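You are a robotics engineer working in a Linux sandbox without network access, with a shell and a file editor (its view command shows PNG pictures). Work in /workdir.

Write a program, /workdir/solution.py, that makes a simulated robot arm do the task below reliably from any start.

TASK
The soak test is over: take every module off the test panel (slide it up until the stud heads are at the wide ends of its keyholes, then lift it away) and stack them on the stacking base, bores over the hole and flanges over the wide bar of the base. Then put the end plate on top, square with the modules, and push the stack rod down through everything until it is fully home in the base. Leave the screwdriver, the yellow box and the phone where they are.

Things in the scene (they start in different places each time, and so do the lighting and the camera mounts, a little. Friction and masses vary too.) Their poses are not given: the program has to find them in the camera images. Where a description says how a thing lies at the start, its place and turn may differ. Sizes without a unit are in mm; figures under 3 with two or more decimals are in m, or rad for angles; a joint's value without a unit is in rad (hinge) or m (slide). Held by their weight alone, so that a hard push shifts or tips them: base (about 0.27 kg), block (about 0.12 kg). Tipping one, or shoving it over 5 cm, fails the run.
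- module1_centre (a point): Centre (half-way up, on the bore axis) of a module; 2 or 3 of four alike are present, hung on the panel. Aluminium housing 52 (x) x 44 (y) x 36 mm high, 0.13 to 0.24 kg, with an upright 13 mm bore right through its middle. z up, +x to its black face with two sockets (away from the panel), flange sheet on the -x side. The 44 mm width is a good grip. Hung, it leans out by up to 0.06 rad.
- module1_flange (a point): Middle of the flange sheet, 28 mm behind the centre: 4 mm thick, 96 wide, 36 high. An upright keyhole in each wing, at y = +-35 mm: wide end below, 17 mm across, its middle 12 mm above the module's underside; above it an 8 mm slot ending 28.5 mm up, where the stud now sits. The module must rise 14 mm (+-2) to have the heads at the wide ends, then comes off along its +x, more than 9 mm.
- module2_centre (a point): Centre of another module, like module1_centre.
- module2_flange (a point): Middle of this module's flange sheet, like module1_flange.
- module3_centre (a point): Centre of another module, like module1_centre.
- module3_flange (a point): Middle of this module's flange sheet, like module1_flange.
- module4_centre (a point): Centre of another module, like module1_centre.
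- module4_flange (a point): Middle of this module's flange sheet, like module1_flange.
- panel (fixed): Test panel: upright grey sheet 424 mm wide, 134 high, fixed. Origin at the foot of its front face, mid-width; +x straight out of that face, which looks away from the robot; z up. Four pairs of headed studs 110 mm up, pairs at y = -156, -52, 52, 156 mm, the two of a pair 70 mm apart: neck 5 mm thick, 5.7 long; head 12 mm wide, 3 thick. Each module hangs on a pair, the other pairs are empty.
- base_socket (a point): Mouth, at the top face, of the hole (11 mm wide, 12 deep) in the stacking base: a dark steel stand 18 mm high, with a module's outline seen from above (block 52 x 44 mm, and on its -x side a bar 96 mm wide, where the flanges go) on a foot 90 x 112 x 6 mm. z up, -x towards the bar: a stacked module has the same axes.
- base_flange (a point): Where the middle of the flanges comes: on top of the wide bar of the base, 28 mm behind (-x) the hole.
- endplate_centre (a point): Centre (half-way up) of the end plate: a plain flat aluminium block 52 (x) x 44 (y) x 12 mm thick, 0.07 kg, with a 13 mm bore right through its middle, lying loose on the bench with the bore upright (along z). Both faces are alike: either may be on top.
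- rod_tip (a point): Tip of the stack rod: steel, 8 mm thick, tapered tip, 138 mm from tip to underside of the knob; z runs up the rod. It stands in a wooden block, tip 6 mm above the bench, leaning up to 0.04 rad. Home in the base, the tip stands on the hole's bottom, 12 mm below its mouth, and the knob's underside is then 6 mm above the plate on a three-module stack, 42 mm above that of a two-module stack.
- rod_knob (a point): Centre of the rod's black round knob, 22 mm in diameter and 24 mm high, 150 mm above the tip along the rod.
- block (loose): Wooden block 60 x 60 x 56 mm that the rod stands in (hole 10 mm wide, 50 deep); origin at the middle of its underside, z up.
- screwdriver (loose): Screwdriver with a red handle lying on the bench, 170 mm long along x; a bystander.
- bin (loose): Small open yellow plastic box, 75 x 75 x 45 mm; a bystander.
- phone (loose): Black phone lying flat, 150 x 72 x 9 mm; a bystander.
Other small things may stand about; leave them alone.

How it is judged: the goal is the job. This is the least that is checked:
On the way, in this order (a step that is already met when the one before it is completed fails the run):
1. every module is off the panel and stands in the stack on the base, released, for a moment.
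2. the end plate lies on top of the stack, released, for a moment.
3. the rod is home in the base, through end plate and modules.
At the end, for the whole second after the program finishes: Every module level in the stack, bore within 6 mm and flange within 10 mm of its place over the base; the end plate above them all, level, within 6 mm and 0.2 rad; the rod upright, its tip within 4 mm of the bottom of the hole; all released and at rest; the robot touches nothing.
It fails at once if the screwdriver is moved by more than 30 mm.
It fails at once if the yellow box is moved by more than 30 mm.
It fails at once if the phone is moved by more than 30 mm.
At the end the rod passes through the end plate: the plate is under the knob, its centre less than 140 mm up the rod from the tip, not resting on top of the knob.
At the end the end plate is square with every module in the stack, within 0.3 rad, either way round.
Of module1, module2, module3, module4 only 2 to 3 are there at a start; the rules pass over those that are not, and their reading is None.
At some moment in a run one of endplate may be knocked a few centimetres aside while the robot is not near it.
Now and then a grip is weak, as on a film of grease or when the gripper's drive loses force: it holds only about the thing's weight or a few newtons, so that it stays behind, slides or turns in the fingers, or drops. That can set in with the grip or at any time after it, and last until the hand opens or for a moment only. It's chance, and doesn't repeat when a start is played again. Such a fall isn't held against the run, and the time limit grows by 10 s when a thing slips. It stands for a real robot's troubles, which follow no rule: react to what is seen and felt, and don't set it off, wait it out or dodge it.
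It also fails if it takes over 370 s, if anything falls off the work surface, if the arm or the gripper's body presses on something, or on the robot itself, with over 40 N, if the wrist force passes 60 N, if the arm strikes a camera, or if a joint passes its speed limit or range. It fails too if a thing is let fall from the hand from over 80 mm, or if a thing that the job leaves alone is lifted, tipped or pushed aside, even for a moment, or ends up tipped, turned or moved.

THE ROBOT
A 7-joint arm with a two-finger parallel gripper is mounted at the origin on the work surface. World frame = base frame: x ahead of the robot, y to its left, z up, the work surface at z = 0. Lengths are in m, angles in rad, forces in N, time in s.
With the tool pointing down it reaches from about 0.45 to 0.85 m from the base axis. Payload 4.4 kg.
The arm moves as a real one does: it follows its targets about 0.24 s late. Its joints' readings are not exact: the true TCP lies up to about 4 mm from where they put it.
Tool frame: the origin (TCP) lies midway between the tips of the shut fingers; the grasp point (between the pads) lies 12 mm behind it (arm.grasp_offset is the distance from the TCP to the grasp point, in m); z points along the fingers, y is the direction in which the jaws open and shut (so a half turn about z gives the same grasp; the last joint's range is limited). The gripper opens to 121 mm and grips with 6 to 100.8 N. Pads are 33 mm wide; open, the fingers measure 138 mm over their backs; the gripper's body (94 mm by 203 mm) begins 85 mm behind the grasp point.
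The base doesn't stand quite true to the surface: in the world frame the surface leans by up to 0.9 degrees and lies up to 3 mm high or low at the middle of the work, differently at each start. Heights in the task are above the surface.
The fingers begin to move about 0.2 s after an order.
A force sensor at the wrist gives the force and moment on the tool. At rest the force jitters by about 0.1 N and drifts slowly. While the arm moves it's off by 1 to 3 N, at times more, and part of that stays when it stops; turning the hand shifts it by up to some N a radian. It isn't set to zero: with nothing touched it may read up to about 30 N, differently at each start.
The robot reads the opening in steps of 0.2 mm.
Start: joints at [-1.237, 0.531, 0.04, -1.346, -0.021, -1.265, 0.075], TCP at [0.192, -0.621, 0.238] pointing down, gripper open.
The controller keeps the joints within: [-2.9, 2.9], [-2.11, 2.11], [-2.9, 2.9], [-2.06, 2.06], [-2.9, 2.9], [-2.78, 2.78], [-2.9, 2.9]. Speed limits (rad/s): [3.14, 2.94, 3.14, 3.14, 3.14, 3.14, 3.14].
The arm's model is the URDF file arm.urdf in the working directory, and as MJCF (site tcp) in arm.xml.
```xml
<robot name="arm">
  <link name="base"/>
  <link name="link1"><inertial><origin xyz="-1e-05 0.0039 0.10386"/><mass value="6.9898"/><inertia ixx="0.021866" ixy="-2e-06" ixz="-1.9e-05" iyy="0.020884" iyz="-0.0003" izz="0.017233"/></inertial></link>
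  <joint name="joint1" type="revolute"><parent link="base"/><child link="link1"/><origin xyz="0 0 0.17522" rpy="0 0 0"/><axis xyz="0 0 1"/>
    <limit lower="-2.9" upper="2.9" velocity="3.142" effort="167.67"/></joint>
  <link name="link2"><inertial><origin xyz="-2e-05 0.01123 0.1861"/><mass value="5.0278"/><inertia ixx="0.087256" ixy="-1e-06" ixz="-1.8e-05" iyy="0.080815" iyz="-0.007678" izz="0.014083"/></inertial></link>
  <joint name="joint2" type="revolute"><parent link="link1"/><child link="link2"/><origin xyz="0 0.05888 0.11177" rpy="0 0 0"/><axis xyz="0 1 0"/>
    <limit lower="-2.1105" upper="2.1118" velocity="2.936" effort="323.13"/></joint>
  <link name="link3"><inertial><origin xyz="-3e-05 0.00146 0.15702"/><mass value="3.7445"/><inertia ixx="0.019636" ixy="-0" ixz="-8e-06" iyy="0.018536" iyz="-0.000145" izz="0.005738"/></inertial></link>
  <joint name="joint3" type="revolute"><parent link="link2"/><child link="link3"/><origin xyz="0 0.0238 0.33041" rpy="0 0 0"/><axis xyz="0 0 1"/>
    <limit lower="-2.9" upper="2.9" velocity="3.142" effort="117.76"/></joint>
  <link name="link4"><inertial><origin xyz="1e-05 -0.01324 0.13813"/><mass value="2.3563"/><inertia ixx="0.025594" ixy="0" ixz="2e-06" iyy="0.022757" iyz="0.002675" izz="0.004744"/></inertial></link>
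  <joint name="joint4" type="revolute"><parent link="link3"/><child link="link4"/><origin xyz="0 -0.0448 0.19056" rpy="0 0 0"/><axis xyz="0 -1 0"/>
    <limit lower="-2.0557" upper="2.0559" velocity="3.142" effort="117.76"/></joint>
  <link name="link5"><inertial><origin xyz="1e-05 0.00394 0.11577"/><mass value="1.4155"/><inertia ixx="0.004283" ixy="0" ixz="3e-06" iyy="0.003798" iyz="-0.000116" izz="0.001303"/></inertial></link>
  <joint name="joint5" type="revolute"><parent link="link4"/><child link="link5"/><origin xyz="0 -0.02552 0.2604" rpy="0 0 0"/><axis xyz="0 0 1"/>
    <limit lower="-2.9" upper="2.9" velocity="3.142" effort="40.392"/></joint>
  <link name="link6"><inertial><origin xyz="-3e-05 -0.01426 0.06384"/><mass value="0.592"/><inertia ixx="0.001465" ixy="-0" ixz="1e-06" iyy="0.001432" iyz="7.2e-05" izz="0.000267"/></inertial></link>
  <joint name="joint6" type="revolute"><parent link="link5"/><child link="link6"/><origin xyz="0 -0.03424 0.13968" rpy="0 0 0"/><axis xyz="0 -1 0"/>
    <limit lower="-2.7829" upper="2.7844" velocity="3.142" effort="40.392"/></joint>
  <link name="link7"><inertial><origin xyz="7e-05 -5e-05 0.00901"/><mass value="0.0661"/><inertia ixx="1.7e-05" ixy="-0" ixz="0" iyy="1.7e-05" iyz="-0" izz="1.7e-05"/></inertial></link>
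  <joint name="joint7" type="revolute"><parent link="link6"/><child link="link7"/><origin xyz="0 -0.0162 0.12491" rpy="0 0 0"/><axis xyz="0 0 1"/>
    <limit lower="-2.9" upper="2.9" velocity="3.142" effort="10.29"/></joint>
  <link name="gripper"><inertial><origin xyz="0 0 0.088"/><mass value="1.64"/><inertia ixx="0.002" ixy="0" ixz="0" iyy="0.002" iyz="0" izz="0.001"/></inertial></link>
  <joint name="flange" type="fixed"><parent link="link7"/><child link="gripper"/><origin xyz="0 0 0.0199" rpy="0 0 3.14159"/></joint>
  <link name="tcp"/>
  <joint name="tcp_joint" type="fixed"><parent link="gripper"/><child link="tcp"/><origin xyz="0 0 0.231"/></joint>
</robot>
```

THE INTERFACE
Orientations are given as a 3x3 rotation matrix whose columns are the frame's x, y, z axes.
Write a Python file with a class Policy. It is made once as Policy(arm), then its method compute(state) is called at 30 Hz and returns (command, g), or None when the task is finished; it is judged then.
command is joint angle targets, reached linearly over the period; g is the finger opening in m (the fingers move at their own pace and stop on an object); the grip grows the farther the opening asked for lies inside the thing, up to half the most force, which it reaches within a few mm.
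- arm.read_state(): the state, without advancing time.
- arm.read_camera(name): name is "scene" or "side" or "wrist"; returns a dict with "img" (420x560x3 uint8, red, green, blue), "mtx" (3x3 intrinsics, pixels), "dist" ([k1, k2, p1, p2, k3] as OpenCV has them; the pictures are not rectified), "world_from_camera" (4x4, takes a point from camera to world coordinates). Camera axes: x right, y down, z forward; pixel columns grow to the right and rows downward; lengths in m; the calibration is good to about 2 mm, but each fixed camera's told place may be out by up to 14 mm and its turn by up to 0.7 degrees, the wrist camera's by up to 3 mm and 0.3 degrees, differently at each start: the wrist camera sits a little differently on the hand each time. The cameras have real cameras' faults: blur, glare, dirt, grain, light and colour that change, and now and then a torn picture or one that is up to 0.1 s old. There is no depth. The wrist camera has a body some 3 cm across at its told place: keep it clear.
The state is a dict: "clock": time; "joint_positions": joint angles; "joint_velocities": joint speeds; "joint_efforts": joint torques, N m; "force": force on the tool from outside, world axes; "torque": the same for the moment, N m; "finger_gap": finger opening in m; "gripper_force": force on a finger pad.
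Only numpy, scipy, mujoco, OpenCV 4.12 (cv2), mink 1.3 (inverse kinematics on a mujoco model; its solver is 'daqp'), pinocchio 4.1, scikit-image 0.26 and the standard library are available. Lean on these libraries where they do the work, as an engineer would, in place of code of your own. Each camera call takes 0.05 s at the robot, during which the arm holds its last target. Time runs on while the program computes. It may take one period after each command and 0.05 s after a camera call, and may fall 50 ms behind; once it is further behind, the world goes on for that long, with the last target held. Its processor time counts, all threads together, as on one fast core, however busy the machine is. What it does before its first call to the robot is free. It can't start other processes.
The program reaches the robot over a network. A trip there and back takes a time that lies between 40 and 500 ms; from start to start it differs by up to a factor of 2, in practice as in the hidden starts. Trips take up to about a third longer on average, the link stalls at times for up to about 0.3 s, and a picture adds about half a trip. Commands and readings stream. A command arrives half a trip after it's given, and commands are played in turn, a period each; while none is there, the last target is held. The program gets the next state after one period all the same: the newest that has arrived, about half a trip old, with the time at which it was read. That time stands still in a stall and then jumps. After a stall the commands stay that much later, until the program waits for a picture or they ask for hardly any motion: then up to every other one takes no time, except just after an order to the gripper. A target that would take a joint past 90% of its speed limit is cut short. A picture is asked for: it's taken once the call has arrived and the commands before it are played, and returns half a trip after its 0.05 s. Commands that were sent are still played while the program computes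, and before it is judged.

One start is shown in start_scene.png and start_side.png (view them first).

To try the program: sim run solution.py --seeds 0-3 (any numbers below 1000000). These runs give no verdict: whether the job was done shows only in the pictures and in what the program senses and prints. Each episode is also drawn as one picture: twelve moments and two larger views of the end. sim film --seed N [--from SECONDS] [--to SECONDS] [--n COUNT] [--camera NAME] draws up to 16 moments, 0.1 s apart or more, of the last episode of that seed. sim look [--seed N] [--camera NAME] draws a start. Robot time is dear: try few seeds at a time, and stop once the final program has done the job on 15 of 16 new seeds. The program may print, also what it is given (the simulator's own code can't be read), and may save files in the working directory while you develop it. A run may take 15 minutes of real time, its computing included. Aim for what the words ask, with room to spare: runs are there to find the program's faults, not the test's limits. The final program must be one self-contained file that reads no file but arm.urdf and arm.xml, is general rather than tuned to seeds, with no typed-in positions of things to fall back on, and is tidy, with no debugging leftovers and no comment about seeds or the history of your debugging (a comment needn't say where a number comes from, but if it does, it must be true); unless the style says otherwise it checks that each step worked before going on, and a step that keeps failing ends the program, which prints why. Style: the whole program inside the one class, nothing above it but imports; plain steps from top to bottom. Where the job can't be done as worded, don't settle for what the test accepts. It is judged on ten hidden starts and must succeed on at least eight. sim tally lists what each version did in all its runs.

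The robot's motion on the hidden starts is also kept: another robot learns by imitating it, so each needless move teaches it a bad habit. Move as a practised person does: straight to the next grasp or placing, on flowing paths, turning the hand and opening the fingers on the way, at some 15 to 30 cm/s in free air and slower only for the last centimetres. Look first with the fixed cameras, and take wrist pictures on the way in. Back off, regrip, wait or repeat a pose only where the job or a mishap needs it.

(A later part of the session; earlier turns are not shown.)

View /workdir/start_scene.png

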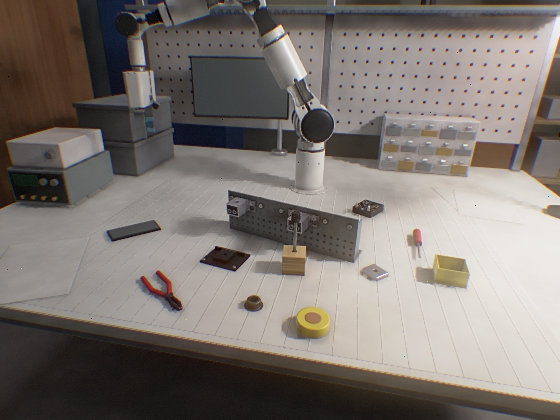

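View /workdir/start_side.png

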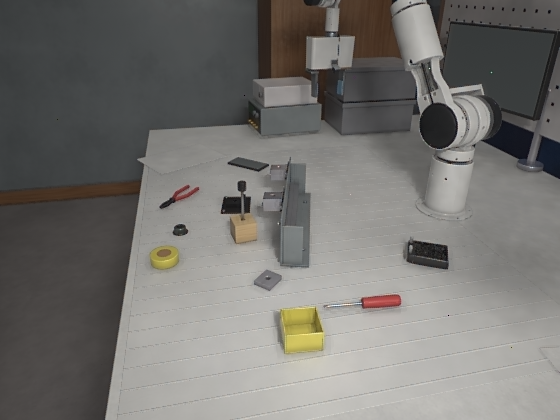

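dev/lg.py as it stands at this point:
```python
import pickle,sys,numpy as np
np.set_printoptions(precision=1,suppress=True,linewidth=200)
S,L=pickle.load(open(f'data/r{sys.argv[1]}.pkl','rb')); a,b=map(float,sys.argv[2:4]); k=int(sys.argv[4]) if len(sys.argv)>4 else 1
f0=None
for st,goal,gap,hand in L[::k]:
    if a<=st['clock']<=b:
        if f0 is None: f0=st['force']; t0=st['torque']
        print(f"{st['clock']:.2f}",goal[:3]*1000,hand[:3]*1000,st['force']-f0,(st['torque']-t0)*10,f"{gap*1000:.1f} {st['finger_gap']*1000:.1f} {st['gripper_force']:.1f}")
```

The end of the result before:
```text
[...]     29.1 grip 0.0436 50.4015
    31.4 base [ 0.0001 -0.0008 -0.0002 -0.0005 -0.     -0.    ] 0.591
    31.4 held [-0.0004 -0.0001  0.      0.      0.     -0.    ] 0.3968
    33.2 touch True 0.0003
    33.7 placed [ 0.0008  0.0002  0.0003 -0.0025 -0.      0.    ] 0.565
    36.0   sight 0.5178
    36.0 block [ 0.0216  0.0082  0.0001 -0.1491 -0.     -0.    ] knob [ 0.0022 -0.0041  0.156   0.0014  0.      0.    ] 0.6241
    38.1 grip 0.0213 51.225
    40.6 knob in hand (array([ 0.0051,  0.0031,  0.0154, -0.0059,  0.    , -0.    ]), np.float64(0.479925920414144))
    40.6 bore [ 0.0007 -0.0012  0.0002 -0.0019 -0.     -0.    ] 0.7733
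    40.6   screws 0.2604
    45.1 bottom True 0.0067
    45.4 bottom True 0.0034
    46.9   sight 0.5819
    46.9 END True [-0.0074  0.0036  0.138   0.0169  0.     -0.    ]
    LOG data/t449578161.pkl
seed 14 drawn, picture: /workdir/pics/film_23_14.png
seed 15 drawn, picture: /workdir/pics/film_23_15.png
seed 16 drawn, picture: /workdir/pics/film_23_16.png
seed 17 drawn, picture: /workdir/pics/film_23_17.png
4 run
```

```bash
cd /workdir && python dev/lg.py 14 58.5 66.5 3; echo; python dev/lg.py 17 43.8 46.2 2; echo; python dev/lg.py 16 66.8 76.5 4
```

```bash
cd /workdir && grep -h -E "bottom|END|bore|home" data/r1[0-3].txt; sim tally | tail -30
```

```text
58.52 [ 642.4 -106.1  216.2] [ 642.5 -106.3  259.6] [0. 0. 0.] [0. 0. 0.] 16.0 21.1 50.4
58.61 [ 642.4 -106.1  208.4] [ 642.4 -106.3  253.1] [ 0.3 -0.   0.3] [-0.2 -0.  -0.1] 16.0 21.1 50.4
58.72 [ 642.4 -106.1  200.5] [ 642.4 -106.3  245.1] [ 0.7 -0.5  0.9] [-0.1  0.1  0.2] 16.0 21.1 50.4
58.83 [ 642.4 -106.   192.6] [ 642.4 -106.3  236.8] [ 0.1 -0.4 -0.4] [-0.1  0.1  0.1] 16.0 21.1 50.4
58.91 [ 642.4 -106.   184.7] [ 642.4 -106.3  230.3] [ 0.1 -0.1 -0.4] [-0.3  0.1  0.1] 16.0 21.1 50.4
59.02 [ 642.4 -106.   177.1] [ 642.4 -106.3  221.9] [-0.9 -0.5  0.2] [-0.2  0.1  0.1] 16.0 21.1 50.4
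59.10 [ 642.4 -106.   172.4] [ 642.5 -106.3  215.4] [-0.3 -0.   0.6] [-0.1  0.1 -0.1] 16.0 21.1 50.4
59.23 [ 642.4 -106.   168.7] [ 642.5 -106.3  205.6] [0.7 0.2 0.7] [-0.1  0.1  0.2] 16.0 21.1 50.4
59.30 [ 642.4 -106.   164.9] [ 642.5 -106.3  199.7] [ 0.4 -0.4  0. ] [-0.2  0.   0.1] 16.0 21.1 50.4
59.42 [ 642.4 -106.   161.4] [ 642.5 -106.3  190.5] [ 0.4  0.  -0.3] [-0.1 -0.   0.1] 16.0 21.1 50.4
59.51 [ 642.4 -106.   160.2] [ 642.4 -106.3  183.6] [-0.1 -0.  -0.1] [-0.1  0.1  0.1] 16.0 21.1 50.4
59.62 [ 642.4 -106.   159.1] [ 642.3 -106.3  176.5] [-0.1  0.1  0.2] [-0.2  0.1  0.1] 16.0 21.1 50.4
59.70 [ 642.4 -106.   158. ] [ 642.4 -106.3  173. ] [ 0.  -0.6  0.2] [-0.2  0.1 -0. ] 16.0 21.1 50.4
59.82 [ 642.4 -106.   156.9] [ 642.5 -106.3  168.2] [ 0.2 -0.4  0.2] [-0.2  0.   0.1] 16.0 21.1 50.4
59.92 [ 642.4 -106.   155.8] [ 642.4 -106.3  164.6] [0.2 0.  0.1] [-0.2  0.   0.1] 16.0 21.1 50.4
60.02 [ 642.4 -106.   155.1] [ 642.4 -106.3  161.9] [-0.2  0.   0. ] [0.  0.  0.2] 16.0 21.1 50.4
60.12 [ 642.4 -106.   154.8] [ 642.4 -106.2  160.3] [ 0.2  0.1 -0.1] [-0.1  0.1 -0. ] 16.0 21.1 50.4
60.22 [ 642.4 -106.   153.7] [ 642.5 -106.2  159.2] [ 0.1 -0.1  0.2] [-0.2  0.1  0.1] 16.0 21.1 50.4
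60.32 [ 642.4 -106.   152.6] [ 642.5 -106.   157.9] [-0.   0.1  0.1] [-0.3  0.1  0.1] 16.0 21.1 50.4
60.42 [ 642.4 -106.   151.5] [ 642.5 -106.   156.6] [ 0.2 -0.  -0.3] [-0.2  0.1  0.1] 16.0 21.1 50.4
60.52 [ 642.4 -106.   150.4] [ 642.4 -106.   155.8] [-0.1 -0.   0. ] [-0.1  0.1  0.2] 16.0 21.1 50.4
60.62 [ 642.4 -106.   149.7] [ 642.5 -106.   155.2] [0.  0.1 0.8] [-0.   0.1  0. ] 16.0 21.1 50.4
60.71 [ 642.4 -106.   149.2] [ 642.7 -106.   154.7] [-0.1 -0.1  4.4] [ 0.   0.9 -0. ] 16.0 21.1 50.4
60.82 [ 642.4 -106.   154.7] [ 643.1 -106.1  154.3] [-0.4 -0.3  9.2] [-0.2  2.1  0.1] 16.0 21.1 50.4
60.92 [ 642.4 -106.   159.2] [ 643.5 -106.1  153.8] [-1.  -0.2 14. ] [-0.3  3.1  0.1] 16.0 21.1 50.4
61.02 [ 642.7 -106.   160.5] [ 642.7 -106.   152.1] [-1.  -0.4  0.2] [0.6 2.8 0.1] 16.0 21.1 50.4
61.10 [ 645.2 -106.   160.5] [ 642.  -105.9  150.3] [-0.1 -0.2 -0.2] [0.2 1.3 0.1] 16.0 21.1 50.4
61.22 [ 645.4 -106.   159.8] [ 642.1 -105.9  149.6] [ 0.2 -0.1  0.1] [0.1 1.1 0.1] 16.0 21.1 50.4
61.30 [ 645.4 -106.   158.7] [ 641.7 -105.9  150.5] [ 0.3 -0.3 -0.7] [-0.2  0.3 -0. ] 16.0 21.1 50.4
61.42 [ 645.4 -106.   157.6] [ 642.  -105.9  155. ] [ 0.1 -0.7 -0.2] [ 0.1  1.  -0.1] 16.0 21.1 50.4
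61.52 [ 645.4 -106.   156.5] [ 643.  -106.   158.3] [-0.3 -0.1  0.6] [-0.   0.7  0. ] 16.0 21.1 50.4
61.62 [ 645.4 -106.   155.4] [ 644.2 -106.   160. ] [-0.1 -0.1  0.2] [-0.1  0.4  0.1] 16.0 21.1 50.4
61.72 [ 645.4 -106.   154.9] [ 645.  -106.   160.4] [0.  0.1 0.3] [-0.1  0.3  0.1] 16.0 21.1 50.4
61.81 [ 645.4 -106.   154.1] [ 645.1 -106.   159.6] [ 0.3 -0.1  0.3] [0.  0.  0.1] 16.0 21.1 50.4
61.92 [ 645.4 -106.   153.3] [ 645.1 -106.   158.8] [-0.1 -0.3  6.7] [-0.   0.4  0.1] 16.0 21.1 50.4
62.02 [ 645.4 -106.   159.9] [ 645.7 -106.   158.5] [-0.8 -0.2 11. ] [0.1 3.1 0.2] 16.0 21.1 50.4
62.12 [ 645.4 -106.   164.4] [ 646.3 -106.1  158.3] [-1.3  0.  14. ] [-0.1  4.3  0. ] 16.0 21.1 50.4
62.22 [ 644.4 -106.   164. ] [ 646.8 -106.2  158.1] [-1.5 -0.3 16.3] [0.3 5.4 0.1] 16.0 21.1 50.4
62.32 [ 641.4 -106.   161.9] [ 647.3 -106.4  157.9] [-1.7 -0.  19.3] [0.6 6.3 0.1] 16.0 21.1 50.4
62.42 [ 639.4 -106.   160.6] [ 647.3 -106.3  157.9] [-1.2 -0.2 16.1] [0.3 5.1 0.2] 16.0 21.1 50.4
62.51 [ 639.4 -106.   160.5] [ 646.3 -106.2  158.6] [-0.1 -0.4  4.2] [0.6 2.3 0.1] 16.0 21.1 50.4
62.60 [ 639.4 -106.   164.9] [ 645.4 -106.1  160. ] [ 0.2  0.2 -0.1] [-0.   0.1 -0.1] 16.0 21.1 50.4
62.73 [ 639.6 -105.9  166. ] [ 645.  -106.1  162. ] [ 0.7 -0.1  0.4] [-0.1 -0.6  0.2] 16.0 21.1 50.4
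62.82 [ 640.9 -104.5  163.4] [ 643.  -105.8  162.1] [ 0.3 -0.1  0.3] [-0.1  0.2 -0.1] 16.0 21.1 50.4
62.92 [ 642.3 -103.1  160.8] [ 641.3 -105.6  161.4] [1.2 0.  0.1] [-0.4 -1.6  0.1] 16.0 21.1 50.4
63.02 [ 642.4 -103.   159.8] [ 640.5 -105.5  161.5] [ 0.7 -0.3 -0.4] [-0.7 -1.9  0.1] 16.0 21.1 50.4
63.12 [ 642.4 -103.   158.7] [ 640.1 -105.5  162.8] [ 1.2 -0.3 -0.3] [-1.  -3.2  0. ] 16.0 21.1 50.4
63.23 [ 642.4 -103.   157.6] [ 639.8 -105.5  164.1] [ 0.9 -0.3  0.2] [-0.8 -2.5  0.1] 16.0 21.1 50.4
63.30 [ 642.4 -103.   156.5] [ 640.2 -105.4  164.3] [ 0.4 -0.4  0. ] [-1.  -1.4  0.1] 16.0 21.1 50.4
63.42 [ 642.4 -103.   155.4] [ 640.7 -104.7  162.9] [ 0.7 -0.5  0.1] [-0.6 -1.4 -0.1] 16.0 21.1 50.4
63.52 [ 642.4 -103.   155.1] [ 641.4 -103.9  161. ] [ 0.2 -0.3 -0.2] [-0.3 -0.4  0.2] 16.0 21.1 50.4
63.62 [ 642.4 -103.   154.4] [ 642.1 -103.6  159.9] [-0.4 -1.   0.1] [-3.7  1.2  0.1] 16.0 21.1 50.4
63.72 [ 642.4 -103.   153.4] [ 642.6 -103.5  158.9] [-0.  -1.6  0.7] [-4.4  1.4  0.2] 16.0 21.1 50.4
63.80 [ 642.4 -103.   152.4] [ 642.6 -103.4  157.9] [-0.1 -1.6  0.2] [-4.6  1.1  0.2] 16.0 21.1 50.4
63.92 [ 642.4 -103.   151.3] [ 642.5 -103.2  156.5] [-0.2 -1.3  0.3] [-4.7  1.1  0. ] 16.0 21.1 50.4
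64.02 [ 642.4 -103.   150.2] [ 642.4 -103.1  155.7] [-0.2 -1.2  0.5] [-4.7  1.1 -0.1] 16.0 21.1 50.4
64.10 [ 642.4 -103.   149.6] [ 642.5 -103.1  155.1] [ 0.  -1.3  1.2] [-4.7  1.3 -0.1] 16.0 21.1 50.4
64.22 [ 642.4 -103.   154.6] [ 642.8 -103.1  154.6] [-0.3 -1.7  6.8] [-5.2  2.5  0.1] 16.0 21.1 50.4
64.32 [ 642.4 -103.   157.6] [ 643.1 -103.2  154.1] [-0.5 -1.3  9. ] [-4.8  3.1  0. ] 16.0 21.1 50.4
64.41 [ 642.4 -103.   160.6] [ 642.5 -103.1  152.6] [-0.5 -1.7  0.2] [-6.7  2.9  0.1] 16.0 21.1 50.5
64.53 [ 642.4 -105.4  160.6] [ 642.2 -103.1  150.7] [-0.5 -1.9  0.5] [-6.3  1.9  0.3] 16.0 21.1 50.4
64.62 [ 642.4 -108.7  160.6] [ 642.2 -103.1  150. ] [-0.3 -2.   0.3] [-6.5  2.   0.1] 16.0 21.1 50.4
64.72 [ 642.4 -109.   159.8] [ 641.9 -103.   150.5] [-0.1 -1.6 -0.7] [-6.   0.5  0. ] 16.0 21.1 50.4
64.82 [ 642.4 -109.   158.7] [ 641.9 -103.   153.7] [-0.5 -1.1  0.4] [-5.   0.2  0.1] 16.0 21.1 50.4
64.92 [ 642.4 -109.   157.6] [ 642.5 -103.   157.5] [-0.3  0.   0.2] [-0.5  0.   0. ] 16.0 21.1 50.4
65.02 [ 642.4 -109.   156.5] [ 642.8 -103.4  159.5] [0.1 0.2 0.2] [0.2 0.1 0.1] 16.0 21.1 50.4
65.11 [ 642.4 -109.   155.4] [ 642.7 -105.2  160.1] [ 0.5 -0.1  0.8] [-0.2 -0.1  0.1] 16.0 21.1 50.4
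65.21 [ 642.4 -109.   154.8] [ 642.6 -107.   160.3] [ 0.2 -0.5  0.4] [-0.3  0.1  0.2] 16.0 21.1 50.4
65.32 [ 642.4 -109.   154.4] [ 642.4 -108.   159.9] [0.4 0.8 0.3] [ 2.5 -0.7 -0. ] 16.0 21.1 50.4
65.42 [ 642.4 -109.   153.6] [ 642.8 -108.3  159.1] [0.3 0.9 0.5] [ 3.  -0.3  0.1] 16.0 21.1 50.4
65.52 [ 642.4 -109.   152.6] [ 643.  -108.4  158. ] [0.2 1.1 0.2] [4.  0.4 0.1] 16.0 21.1 50.4
65.62 [ 642.4 -109.   151.5] [ 642.7 -108.5  156.5] [0.1 1.3 0.1] [3.9 0.  0. ] 16.0 21.1 50.4
65.72 [ 642.4 -109.   150.4] [ 642.5 -108.5  155.4] [0.5 1.  0.4] [ 3.7 -0.2 -0. ] 16.0 21.1 50.4
65.81 [ 642.4 -109.   149.5] [ 642.6 -108.7  155. ] [0.1 1.4 3.8] [4.2 0.5 0.2] 16.0 21.1 50.4
65.92 [ 642.4 -109.   155.1] [ 643.  -108.7  154.8] [-0.2  1.4  7.4] [4.2 1.4 0.2] 16.0 21.1 50.4
66.00 [ 642.4 -109.   159.6] [ 643.3 -108.8  154.6] [-0.4  1.  11.3] [4.2 2.2 0.2] 16.0 21.1 50.4
66.12 [ 642.4 -109.   160.9] [ 643.8 -108.9  154.2] [-0.7  1.1 16.1] [4.8 3.3 0.2] 16.0 21.1 50.4
66.21 [ 642.4 -109.   160.9] [ 644.1 -109.   153.7] [-1.   1.4 19.2] [6.3 3.7 0. ] 16.0 21.1 50.4
66.33 [ 642.4 -109.   160.9] [ 642.8 -108.7  151.4] [-0.7  1.8 -0.7] [6.7 1.9 0.1] 16.0 21.1 50.4
66.41 [ 642.4 -109.   160.9] [ 642.2 -108.7  150.8] [ 0.6  1.7 -0.8] [ 6.6 -0.1  0.1] 16.0 21.1 50.4

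43.83 [631.4  26.3 163.6] [631.5  26.2 187.1] [0. 0. 0.] [0. 0. 0.] 16.0 21.1 50.4
43.90 [631.4  26.3 161.9] [631.4  26.3 182.4] [-0.   0.3  0.3] [-0.  -0.1 -0.2] 16.0 21.1 50.4
43.96 [631.4  26.3 161.3] [631.3  26.3 178.9] [-0.2 -0.1  1. ] [-0.1 -0.  -0. ] 16.0 21.1 50.4
44.03 [631.4  26.3 160.6] [631.4  26.3 175.2] [-0.4 -0.1 -0.3] [ 0.2 -0.1  0.1] 16.0 21.1 50.4
44.08 [631.4  26.3 159.9] [631.4  26.3 173. ] [ 0.4 -0.   0.3] [-0.   0.1 -0. ] 16.0 21.1 50.4
44.16 [631.4  26.3 159.1] [631.5  26.3 170. ] [0.4 0.2 0.4] [-0.1  0.1 -0. ] 16.0 21.1 50.4
44.23 [631.4  26.3 158.4] [631.5  26.3 167.1] [-0.1 -0.4  0.3] [ 0.1 -0.   0.1] 16.0 21.1 50.4
44.30 [631.4  26.3 157.7] [631.4  26.3 165. ] [ 0.1 -0.7  0.3] [ 0.   0.1 -0. ] 16.0 21.1 50.4
44.36 [631.4  26.3 156.9] [631.4  26.3 163.6] [-0.3  0.1  0.2] [ 0.1  0.1 -0. ] 16.0 21.1 50.4
44.43 [631.4  26.3 156.2] [631.4  26.4 162.2] [0.2 0.3 0.2] [-0.1  0.  -0.1] 16.0 21.1 50.4
44.50 [631.4  26.3 155.8] [631.5  26.3 161.3] [ 0.  -0.2  0.5] [-0.  -0.1 -0.1] 16.0 21.1 50.4
44.56 [631.4  26.3 155.1] [631.5  26.3 160.5] [0.1 0.1 0.3] [ 0.1 -0.   0.1] 16.0 21.1 50.4
44.63 [631.4  26.3 154.4] [631.5  26.3 159.6] [-0.   0.4  0.6] [-0.2  0.1  0. ] 16.0 21.1 50.4
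44.70 [631.4  26.3 153.6] [631.4  26.3 158.8] [-0.3  0.1  0.2] [-0.2  0.9  0. ] 16.0 21.1 50.4
44.77 [631.4  26.3 152.9] [631.4  26.3 158. ] [ 0.1 -0.   0.3] [-0.1  0.8 -0.1] 16.0 21.1 50.4
44.83 [631.4  26.3 152.2] [631.4  26.3 157.2] [-0.1 -0.1  0.4] [-0.1  0.7 -0.1] 16.0 21.1 50.4
44.90 [631.4  26.3 151.4] [631.4  26.3 156.6] [ 0.1 -0.2 -0. ] [-0.1  0.8 -0.1] 16.0 21.1 50.4
44.97 [631.4  26.3 150.7] [631.4  26.3 156. ] [-0.2  0.2  3.4] [-0.   1.1 -0.1] 16.0 21.1 50.4
45.03 [631.4  26.3 150.1] [631.7  26.3 155.6] [-0.5 -0.1  6.6] [ 0.3  2.2 -0.1] 16.0 21.1 50.4
45.10 [631.4  26.3 155.8] [632.   26.3 155.4] [-0.8  0.2  9.7] [ 0.7  3.  -0.1] 16.0 21.1 50.4
45.17 [631.4  26.3 158.5] [632.3  26.4 155.1] [-1.   0.3 12.5] [ 1.2  3.9 -0.2] 16.0 21.1 50.4
45.23 [631.4  26.3 161.3] [632.6  26.3 154.9] [-1.4  0.6 15.6] [ 1.7  5.  -0.1] 16.0 21.1 50.4
45.30 [631.7  26.3 161.6] [632.9  26.3 154.6] [ 0.1 -0.3  5.8] [0.5 4.1 0. ] 16.0 21.1 50.4
45.36 [631.9  26.2 152.9] [631.9  26.2 152.9] [-0.4 -0.7 -0.6] [-1.   3.2  0. ] 16.0 21.1 50.4
45.43 [631.9  26.2 152.9] [631.2  26.1 151.9] [-0.1 -0.3  0.2] [-0.3  1.6 -0. ] 50.0 21.1 50.4
45.50 [631.9  26.2 152.9] [630.7  26.1 152.4] [-0.2 -0.1 -0.6] [-0.2  1.1 -0. ] 50.0 21.1 50.4
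45.57 [631.9  26.2 152.9] [630.6  26.1 154.2] [ 0.3 -0.2 -0.2] [-0.2  1.1 -0.1] 50.0 21.1 50.4
45.63 [631.9  26.2 152.9] [631.   26.2 156.7] [0.2 0.1 0.1] [ 0.1  0.1 -0.1] 50.0 21.1 50.4
45.70 [631.9  26.2 152.9] [631.7  26.2 158.2] [0.5 0.2 1.3] [-0.1  0.1 -0.2] 50.0 21.1 50.4
45.77 [631.9  26.2 152.9] [632.   26.2 157.9] [-0.4  0.1  0.8] [-0.3  1.9 -0.1] 50.0 21.1 50.4
45.83 [631.9  26.2 152.9] [632.2  26.3 156.6] [-0.4 -0.3  0. ] [-0.3  1.5 -0. ] 50.0 21.7 4.9
45.90 [631.9  26.2 153.6] [632.3  26.3 155.4] [ 0.5 -0.1  1. ] [ 0.1 -0.1 -0.1] 50.0 29.0 0.0
45.96 [631.8  26.2 157.6] [632.2  26.3 154.6] [ 0.2 -0.2  0.7] [ 0.1 -0.  -0.2] 50.0 37.7 0.0
46.03 [631.8  26.2 165.6] [632.1  26.3 153.9] [ 0.4 -0.3  1.2] [ 0.  -0.1 -0. ] 50.0 47.1 0.0
46.10 [631.8  26.2 175.4] [632.1  26.2 153.5] [ 0.  -0.1  1.1] [ 0.1  0.  -0.1] 50.0 49.3 0.0
46.17 [631.8  26.3 185.3] [632.   26.2 153.3] [ 0.4 -0.   1.2] [-0.   0.  -0.2] 50.0 49.9 0.0

66.86 [610.2  18.7 170.7] [610.5  18.2 198.3] [0. 0. 0.] [0. 0. 0.] 16.0 21.1 50.4
66.99 [610.2  18.7 165.7] [610.4  18.5 188. ] [ 0.1  0.7 -0.6] [0.1 0.  0.2] 16.0 21.1 50.4
67.12 [610.2  18.7 162.6] [610.2  18.6 179.4] [-0.3  0.8 -0.5] [ 0.2 -0.2  0.2] 16.0 21.1 50.4
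67.27 [610.2  18.7 161.1] [610.3  18.7 172.9] [-0.8  0.2 -0.4] [-0.1 -0.1  0.1] 16.0 21.1 50.4
67.39 [610.2  18.7 159.7] [610.3  18.7 168. ] [-0.2  0.4 -0.4] [ 0.1 -0.1  0.1] 16.0 21.1 50.4
67.53 [610.2  18.7 158.2] [610.2  18.7 164.1] [-0.4  0.7 -0.3] [ 0.1  0.  -0. ] 16.0 21.1 50.4
67.66 [610.2  18.7 156.7] [610.3  18.7 162.1] [-0.5 -0.1 -0.4] [ 0.  -0.1  0.1] 16.0 21.1 50.4
67.78 [610.2  18.7 155.3] [610.3  18.7 160.6] [-0.4  0.3 -0.5] [-0.   0.   0.2] 16.0 21.1 50.4
67.93 [610.2  18.7 153.8] [610.3  18.7 158.8] [-0.4  0.1 -0.1] [0.  0.  0.3] 16.0 21.1 50.4
68.06 [610.2  18.7 152.3] [610.4  18.7 157.6] [-0.9  0.3  4.6] [-0.1  1.6  0.1] 16.0 21.1 50.4
68.19 [610.2  18.7 158.5] [610.8  18.7 156.9] [-2.   0.  11.4] [-0.3  5.1  0.2] 16.0 21.1 50.4
68.33 [610.2  18.7 163.2] [609.8  18.6 154.2] [-1.4  0.2 -0.1] [-0.6  2.9  0.2] 16.0 21.1 50.4
68.46 [613.   18.7 162.6] [609.8  18.6 153.3] [-1.   0.2 -0.9] [-0.4  2.3  0.2] 16.0 21.1 50.4
68.59 [613.2  18.7 161.5] [609.7  18.6 156.3] [-0.8 -0.4 -0.9] [-0.3  1.2  0.2] 16.0 21.1 50.4
68.72 [613.2  18.7 160. ] [610.8  18.7 160.8] [-0.7  0.4 -0. ] [0.  1.2 0.1] 16.0 21.1 50.4
68.86 [613.2  18.7 158.6] [612.4  18.9 162.6] [-0.2  0.3  0.2] [ 0.1 -0.3  0. ] 16.0 21.1 50.4
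68.99 [613.2  18.7 157.1] [613.   18.9 162. ] [-0.5  0.4  1.8] [0.2 0.2 0.3] 16.0 21.1 50.4
69.13 [613.2  18.7 163. ] [613.3  18.9 161.5] [-1.2  0.2 10.6] [-0.   3.2 -0.1] 16.0 21.1 50.4
69.25 [613.2  18.7 167.7] [613.8  19.  161.2] [-2.5  0.2 16.2] [-0.7  7.4  0.2] 16.0 21.1 50.4
69.38 [610.2  18.7 165.2] [614.1  19.  161. ] [-3.1 -0.  16. ] [-0.9  9.6 -0. ] 16.0 21.1 50.5
69.53 [613.6  19.  162. ] [613.4  19.  162.2] [-0.1  0.6 -0.5] [0.1 0.3 0.2] 16.0 21.1 50.4
69.66 [613.6  19.  167.5] [612.9  18.9 164.6] [-0.7  0.2 -0.5] [0.3 0.4 0.1] 16.0 21.1 50.4
69.79 [612.5  19.9 166. ] [611.5  18.8 165.1] [-1.2  0.2 -0.1] [ 0.  1. -0.] 16.0 21.1 50.4
69.93 [610.4  21.6 162.8] [612.1  18.8 164.3] [-0.7  0.1 -0.9] [-0.   0.3  0.3] 16.0 21.1 50.4
70.06 [610.2  21.7 161.5] [613.1  18.9 165.6] [-0.3  0.2 -0. ] [-0.  -0.3  0.1] 16.0 21.1 50.4
70.20 [610.2  21.7 160. ] [612.6  19.4 165.4] [-0.2  0.1 -0.3] [-0.   0.   0.2] 16.0 21.1 50.4
70.33 [610.2  21.7 158.6] [611.2  20.6 163.7] [-0.4  0.2 -0.6] [0.1 0.1 0.2] 16.0 21.1 50.4
70.45 [610.2  21.7 157.1] [610.6  21.2 162.3] [-0.5  0.1 -0.4] [-0.9 -0.2  0.2] 16.0 21.1 50.4
70.59 [610.2  21.7 155.8] [610.4  21.5 161.3] [-0.9 -0.5 -0.1] [-1.7  1.3  0.2] 16.0 21.1 50.4
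70.72 [610.2  21.7 154.4] [610.3  21.5 159.6] [-0.7 -0.4 -0.3] [-2.2  1.   0.2] 16.0 21.1 50.4
70.86 [610.2  21.7 152.9] [610.3  21.5 157.9] [-1.  -0.3  3.3] [-2.2  1.6  0.1] 16.0 21.1 50.4
71.00 [610.2  21.7 158.8] [610.7  21.6 157.2] [-2.3 -0.5 10.7] [-2.4  6.   0.1] 16.0 21.1 50.4
71.12 [610.2  21.7 163.5] [611.   21.7 156.7] [-2.8 -0.2 17.3] [-2.5  9.3  0.3] 16.0 21.1 50.5
71.26 [610.3  21.7 155.7] [610.3  21.7 155.7] [-1.5 -0.2 -0.2] [-2.   4.6  0.1] 16.0 21.1 50.4
71.40 [610.3  21.7 160.4] [609.6  21.6 156.8] [-0.2 -0.1 -0.7] [-2.1  0.   0.1] 16.0 21.1 50.4
71.53 [610.3  21.7 161.7] [610.2  21.6 160.5] [-0.4  0.3  0.6] [-0.9  0.   0.2] 50.0 21.1 50.4
71.67 [610.3  21.7 161.7] [610.6  21.7 160.1] [-0.6  0.  -0.7] [-1.   0.5  0. ] 50.0 21.1 50.4
71.78 [610.3  21.7 161.7] [610.6  21.7 160.1] [-0.6  0.  -0.3] [-1.1  0.7 -0. ] 50.0 21.1 50.4
71.93 [610.3  21.7 161.8] [610.   21.6 160.4] [-0.6  0.4  0. ] [0.2 0.3 0.1] 50.0 25.7 0.0
72.06 [610.3  21.7 169.9] [610.2  21.7 161.1] [-0.5  0.4  0.2] [0.1 0.2 0. ] 50.0 44.0 0.0
72.19 [610.3  21.6 189.2] [610.3  21.7 161.5] [-0.4  0.3  0.4] [0.  0.  0.1] 50.0 49.6 0.0
72.33 [609.9  20.1 203.8] [610.1  21.6 162.3] [-0.2  0.2 -0.6] [-0.  -0.1  0.1] 50.0 50.1 0.0
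72.46 [609.7  19.5 205.6] [609.9  21.6 169.2] [ 0.2 -0.8 -0.5] [0.1 0.  0.2] 50.0 50.1 0.0
72.59 [609.7  19.5 205.6] [610.4  21.7 184.2] [-1.6 -0.1 -0.2] [0.  0.  0.1] 50.0 50.1 0.0
72.72 [609.7  19.5 205.6] [610.8  21.2 197.8] [-0.   0.8  1.5] [ 0.2 -0.1  0.1] 50.0 50.1 0.0
73.16 [609.6  19.8 204.7] [609.6  19.5 205. ] [-0.3  0.4  0.3] [ 0.1 -0.1  0.1] 2.0 50.1 0.0
73.30 [608.9  20.9 200.9] [609.6  19.5 205.3] [-0.2  0.4  0.3] [ 0.  -0.1  0.1] 2.0 50.1 0.0
73.43 [608.3  22.  197.2] [609.7  19.5 205.4] [-0.3  0.3  0.2] [ 0.2 -0.1  0.2] 2.0 50.1 0.0
73.58 [607.7  23.  193.5] [609.8  19.5 205.1] [-0.4  0.3  0.7] [ 0.3 -0.1 -0. ] 2.0 44.4 0.0
73.71 [607.6  23.3 191.9] [609.4  19.9 202.5] [-0.3  0.5  0.4] [0. 0. 0.] 2.0 24.0 0.0
73.83 [607.6  23.3 190.4] [608.6  20.9 198.8] [-0.7  0.6  0.7] [0.1 0.1 0.1] 2.0 5.5 0.0
73.97 [607.6  23.3 188.9] [608.   22.2 195.2] [-0.5  0.2  0.5] [ 0.1 -0.1  0.1] 2.0 2.2 0.0
74.10 [607.6  23.3 187.5] [607.7  22.9 192.8] [-0.6  0.6  0.6] [ 0.2 -0.1  0. ] 2.0 2.0 0.0
74.24 [607.6  23.3 186. ] [607.6  23.2 191. ] [-0.6  0.2  0.3] [ 0.1 -0.1  0.1] 2.0 2.0 0.0
74.37 [607.6  23.3 184.5] [607.6  23.3 189.5] [-0.6  0.3  0.5] [ 0.  -0.   0.2] 2.0 2.0 0.0
74.51 [607.6  23.3 183.1] [607.6  23.3 187.9] [-0.7  0.4  0.5] [0.1 0.  0.2] 2.0 2.0 0.0
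74.63 [607.6  23.3 181.6] [607.6  23.3 186.5] [-0.7  0.1  0.4] [-0.   0.1 -0. ] 2.0 2.0 0.0
74.77 [607.6  23.3 180.1] [607.6  23.3 185.1] [-0.6  0.2  0.2] [-0.   0.1  0.1] 2.0 2.0 0.0
74.90 [607.6  23.3 178.7] [607.6  23.3 183.6] [-0.7  0.3  0.6] [ 0.2 -0.   0.1] 2.0 2.0 0.0
75.04 [607.6  23.3 177.2] [607.6  23.3 182. ] [-0.2  0.4  0.5] [0.1 0.  0.2] 2.0 2.0 0.0
75.17 [607.6  23.3 175.7] [607.6  23.3 180.6] [-0.4  0.5  0.2] [ 0. -0.  0.] 2.0 2.0 0.0
75.30 [607.6  23.3 174.3] [607.6  23.3 179.2] [-0.3  0.5  0.5] [ 0.1 -0.1  0.1] 2.0 2.0 0.0
75.43 [607.6  23.3 172.8] [607.7  23.3 177.8] [0.1 0.4 0.4] [0.  0.  0.1] 2.0 2.0 0.0
75.58 [607.6  23.3 171.3] [607.5  23.3 176.1] [-0.3 -0.2  0. ] [0.1 0.  0.2] 2.0 2.0 0.0
75.70 [607.6  23.3 169.9] [607.5  23.3 174.7] [-0.4  0.5  0.5] [-0.  0. -0.] 2.0 2.0 0.0
75.84 [607.6  23.3 168.4] [607.5  23.3 173.2] [-0.5  0.4  0.4] [ 0.2 -0.   0.1] 2.0 2.0 0.0
75.97 [607.6  23.3 166.9] [607.6  23.3 171.8] [-0.3  0.4  0.4] [ 0.2 -0.1  0.2] 2.0 2.0 0.0
76.10 [607.6  23.3 165.5] [608.1  23.3 170.8] [-0.9  0.2  7.8] [-0.8 -0.2  0.1] 2.0 2.0 3.5
76.24 [607.6  23.3 171.5] [609.2  23.4 170.5] [-0.2  0.1 14.5] [-1.1 -1.6  0.2] 2.0 2.0 6.8
76.37 [607.6  23.3 183.9] [610.3  23.4 170.2] [-0.   0.2 20.2] [-0.8 -2.7  0.1] 2.0 2.0 9.8
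76.50 [607.6  23.3 204. ] [610.8  23.3 170.1] [ 0.3  0.4 20.2] [-0.6 -3.2  0.2] 2.0 2.0 9.9
```

```text
    56.9 bore [ 0.0026 -0.0001 -0.0007 -0.0084 -0.      0.    ] 0.541757340135538 base [ 0.0003 -0.001  -0.0007  0.0014  0.      0.    ]
    56.9 bore [ 0.0026 -0.0002 -0.0005 -0.0051 -0.      0.    ] 0.5602218396657865 base [ 0.0004 -0.001  -0.0008 -0.002   0.      0.    ]
    64.1 bottom True 0.00048535657507836616 [-0.4508 -0.3171  7.5278]
    91.3 bore [ 0.002  -0.001  -0.0007 -0.0017 -0.     -0.    ] 0.7014816248025969 base [ 0.0016 -0.002  -0.0012 -0.0028 -0.     -0.    ]
    97.6 bottom False -0.0038584894525907076 [-0.1908 -0.7202 -0.008 ]
    38.4 bore [ 0.0012 -0.0027 -0.0005 -0.0109 -0.     -0.    ] 0.46503010802953665 base [-0.0008 -0.0008 -0.0007 -0.0027 -0.     -0.    ]
    38.4 bore [ 0.0015 -0.0028 -0.0004  0.0173 -0.     -0.    ] 0.5021472314734213 base [-0.0008 -0.0009 -0.0007 -0.0014 -0.     -0.    ]
    44.8 bottom True 0.0004030022191942595 [-0.291   0.0539  7.6565]
    71.5 bore [ 0.0002 -0.0016 -0.0003 -0.0064 -0.      0.    ] 0.6657792492491503 base [-0.0008 -0.0008 -0.0007 -0.0029 -0.      0.    ]
    76.6 bottom True -0.003007836596294139 [-1.7098 -0.1701  9.1559]
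    48.1 bore [ 0.0022 -0.0016  0.0005 -0.0063  0.      0.    ] 0.7671233957570046 base [ 0.0012 -0.0022 -0.0004  0.0007 -0.      0.    ]
    53.1 bottom True 0.002702141496703836 [ 0.1825 -0.5964  4.6824]
    55.8 bore [ 0.0035 -0.0001 -0.0009  0.0013 -0.      0.    ] 0.5865590293192527 base [ 0.0012 -0.0016 -0.0002 -0.0067  0.      0.    ]
    55.8 bore [ 0.0034 -0.     -0.0009 -0.0005 -0.      0.    ] 0.5687766302911257 base [ 0.0013 -0.0016 -0.0004 -0.0057  0.      0.    ]
    62.4 bottom True 0.000219535610188476 [-1.3488 -0.0059  7.4984]
    99.2 bore [ 0.0017 -0.0007  0.0006  0.0024  0.     -0.    ] 0.7565929599213043 base [ 0.0013 -0.0015 -0.0003 -0.0071 -0.      0.    ]
    104.8 bottom True -0.0012018500639488228 [-0.5758 -0.4668  8.2691]
version 1, dev/p0.py: 1 runs, on seeds 1; peak wrist force 0 N, highest fall 0 mm, largest shift of a thing to be left alone 0 mm
version 2, dev/p1.py: 3 runs, on seeds 1-3; peak wrist force 1 N, highest fall 0 mm, largest shift of a thing to be left alone 0 mm
version 3, dev/p2.py: 8 runs, on seeds 4-11; peak wrist force 3 N, highest fall 0 mm, largest shift of a thing to be left alone 0 mm
version 4, dev/logged.py: 1 runs, on seeds 5; peak wrist force 36 N, highest fall 0 mm, largest shift of a thing to be left alone 0 mm
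version 5, dev/logged.py: 2 runs, on seeds 10-11; peak wrist force 27 N, highest fall 70 mm, largest shift of a thing to be left alone 0 mm
version 6, dev/logged.py: 4 runs, on seeds 10-13; peak wrist force 40 N, highest fall 70 mm, largest shift of a thing to be left alone 3 mm
version 7, dev/logged.py: 4 runs, on seeds 14-17; peak wrist force 29 N, highest fall 42 mm, largest shift of a thing to be left alone 4 mm
The program as it stands hasn't run.
```

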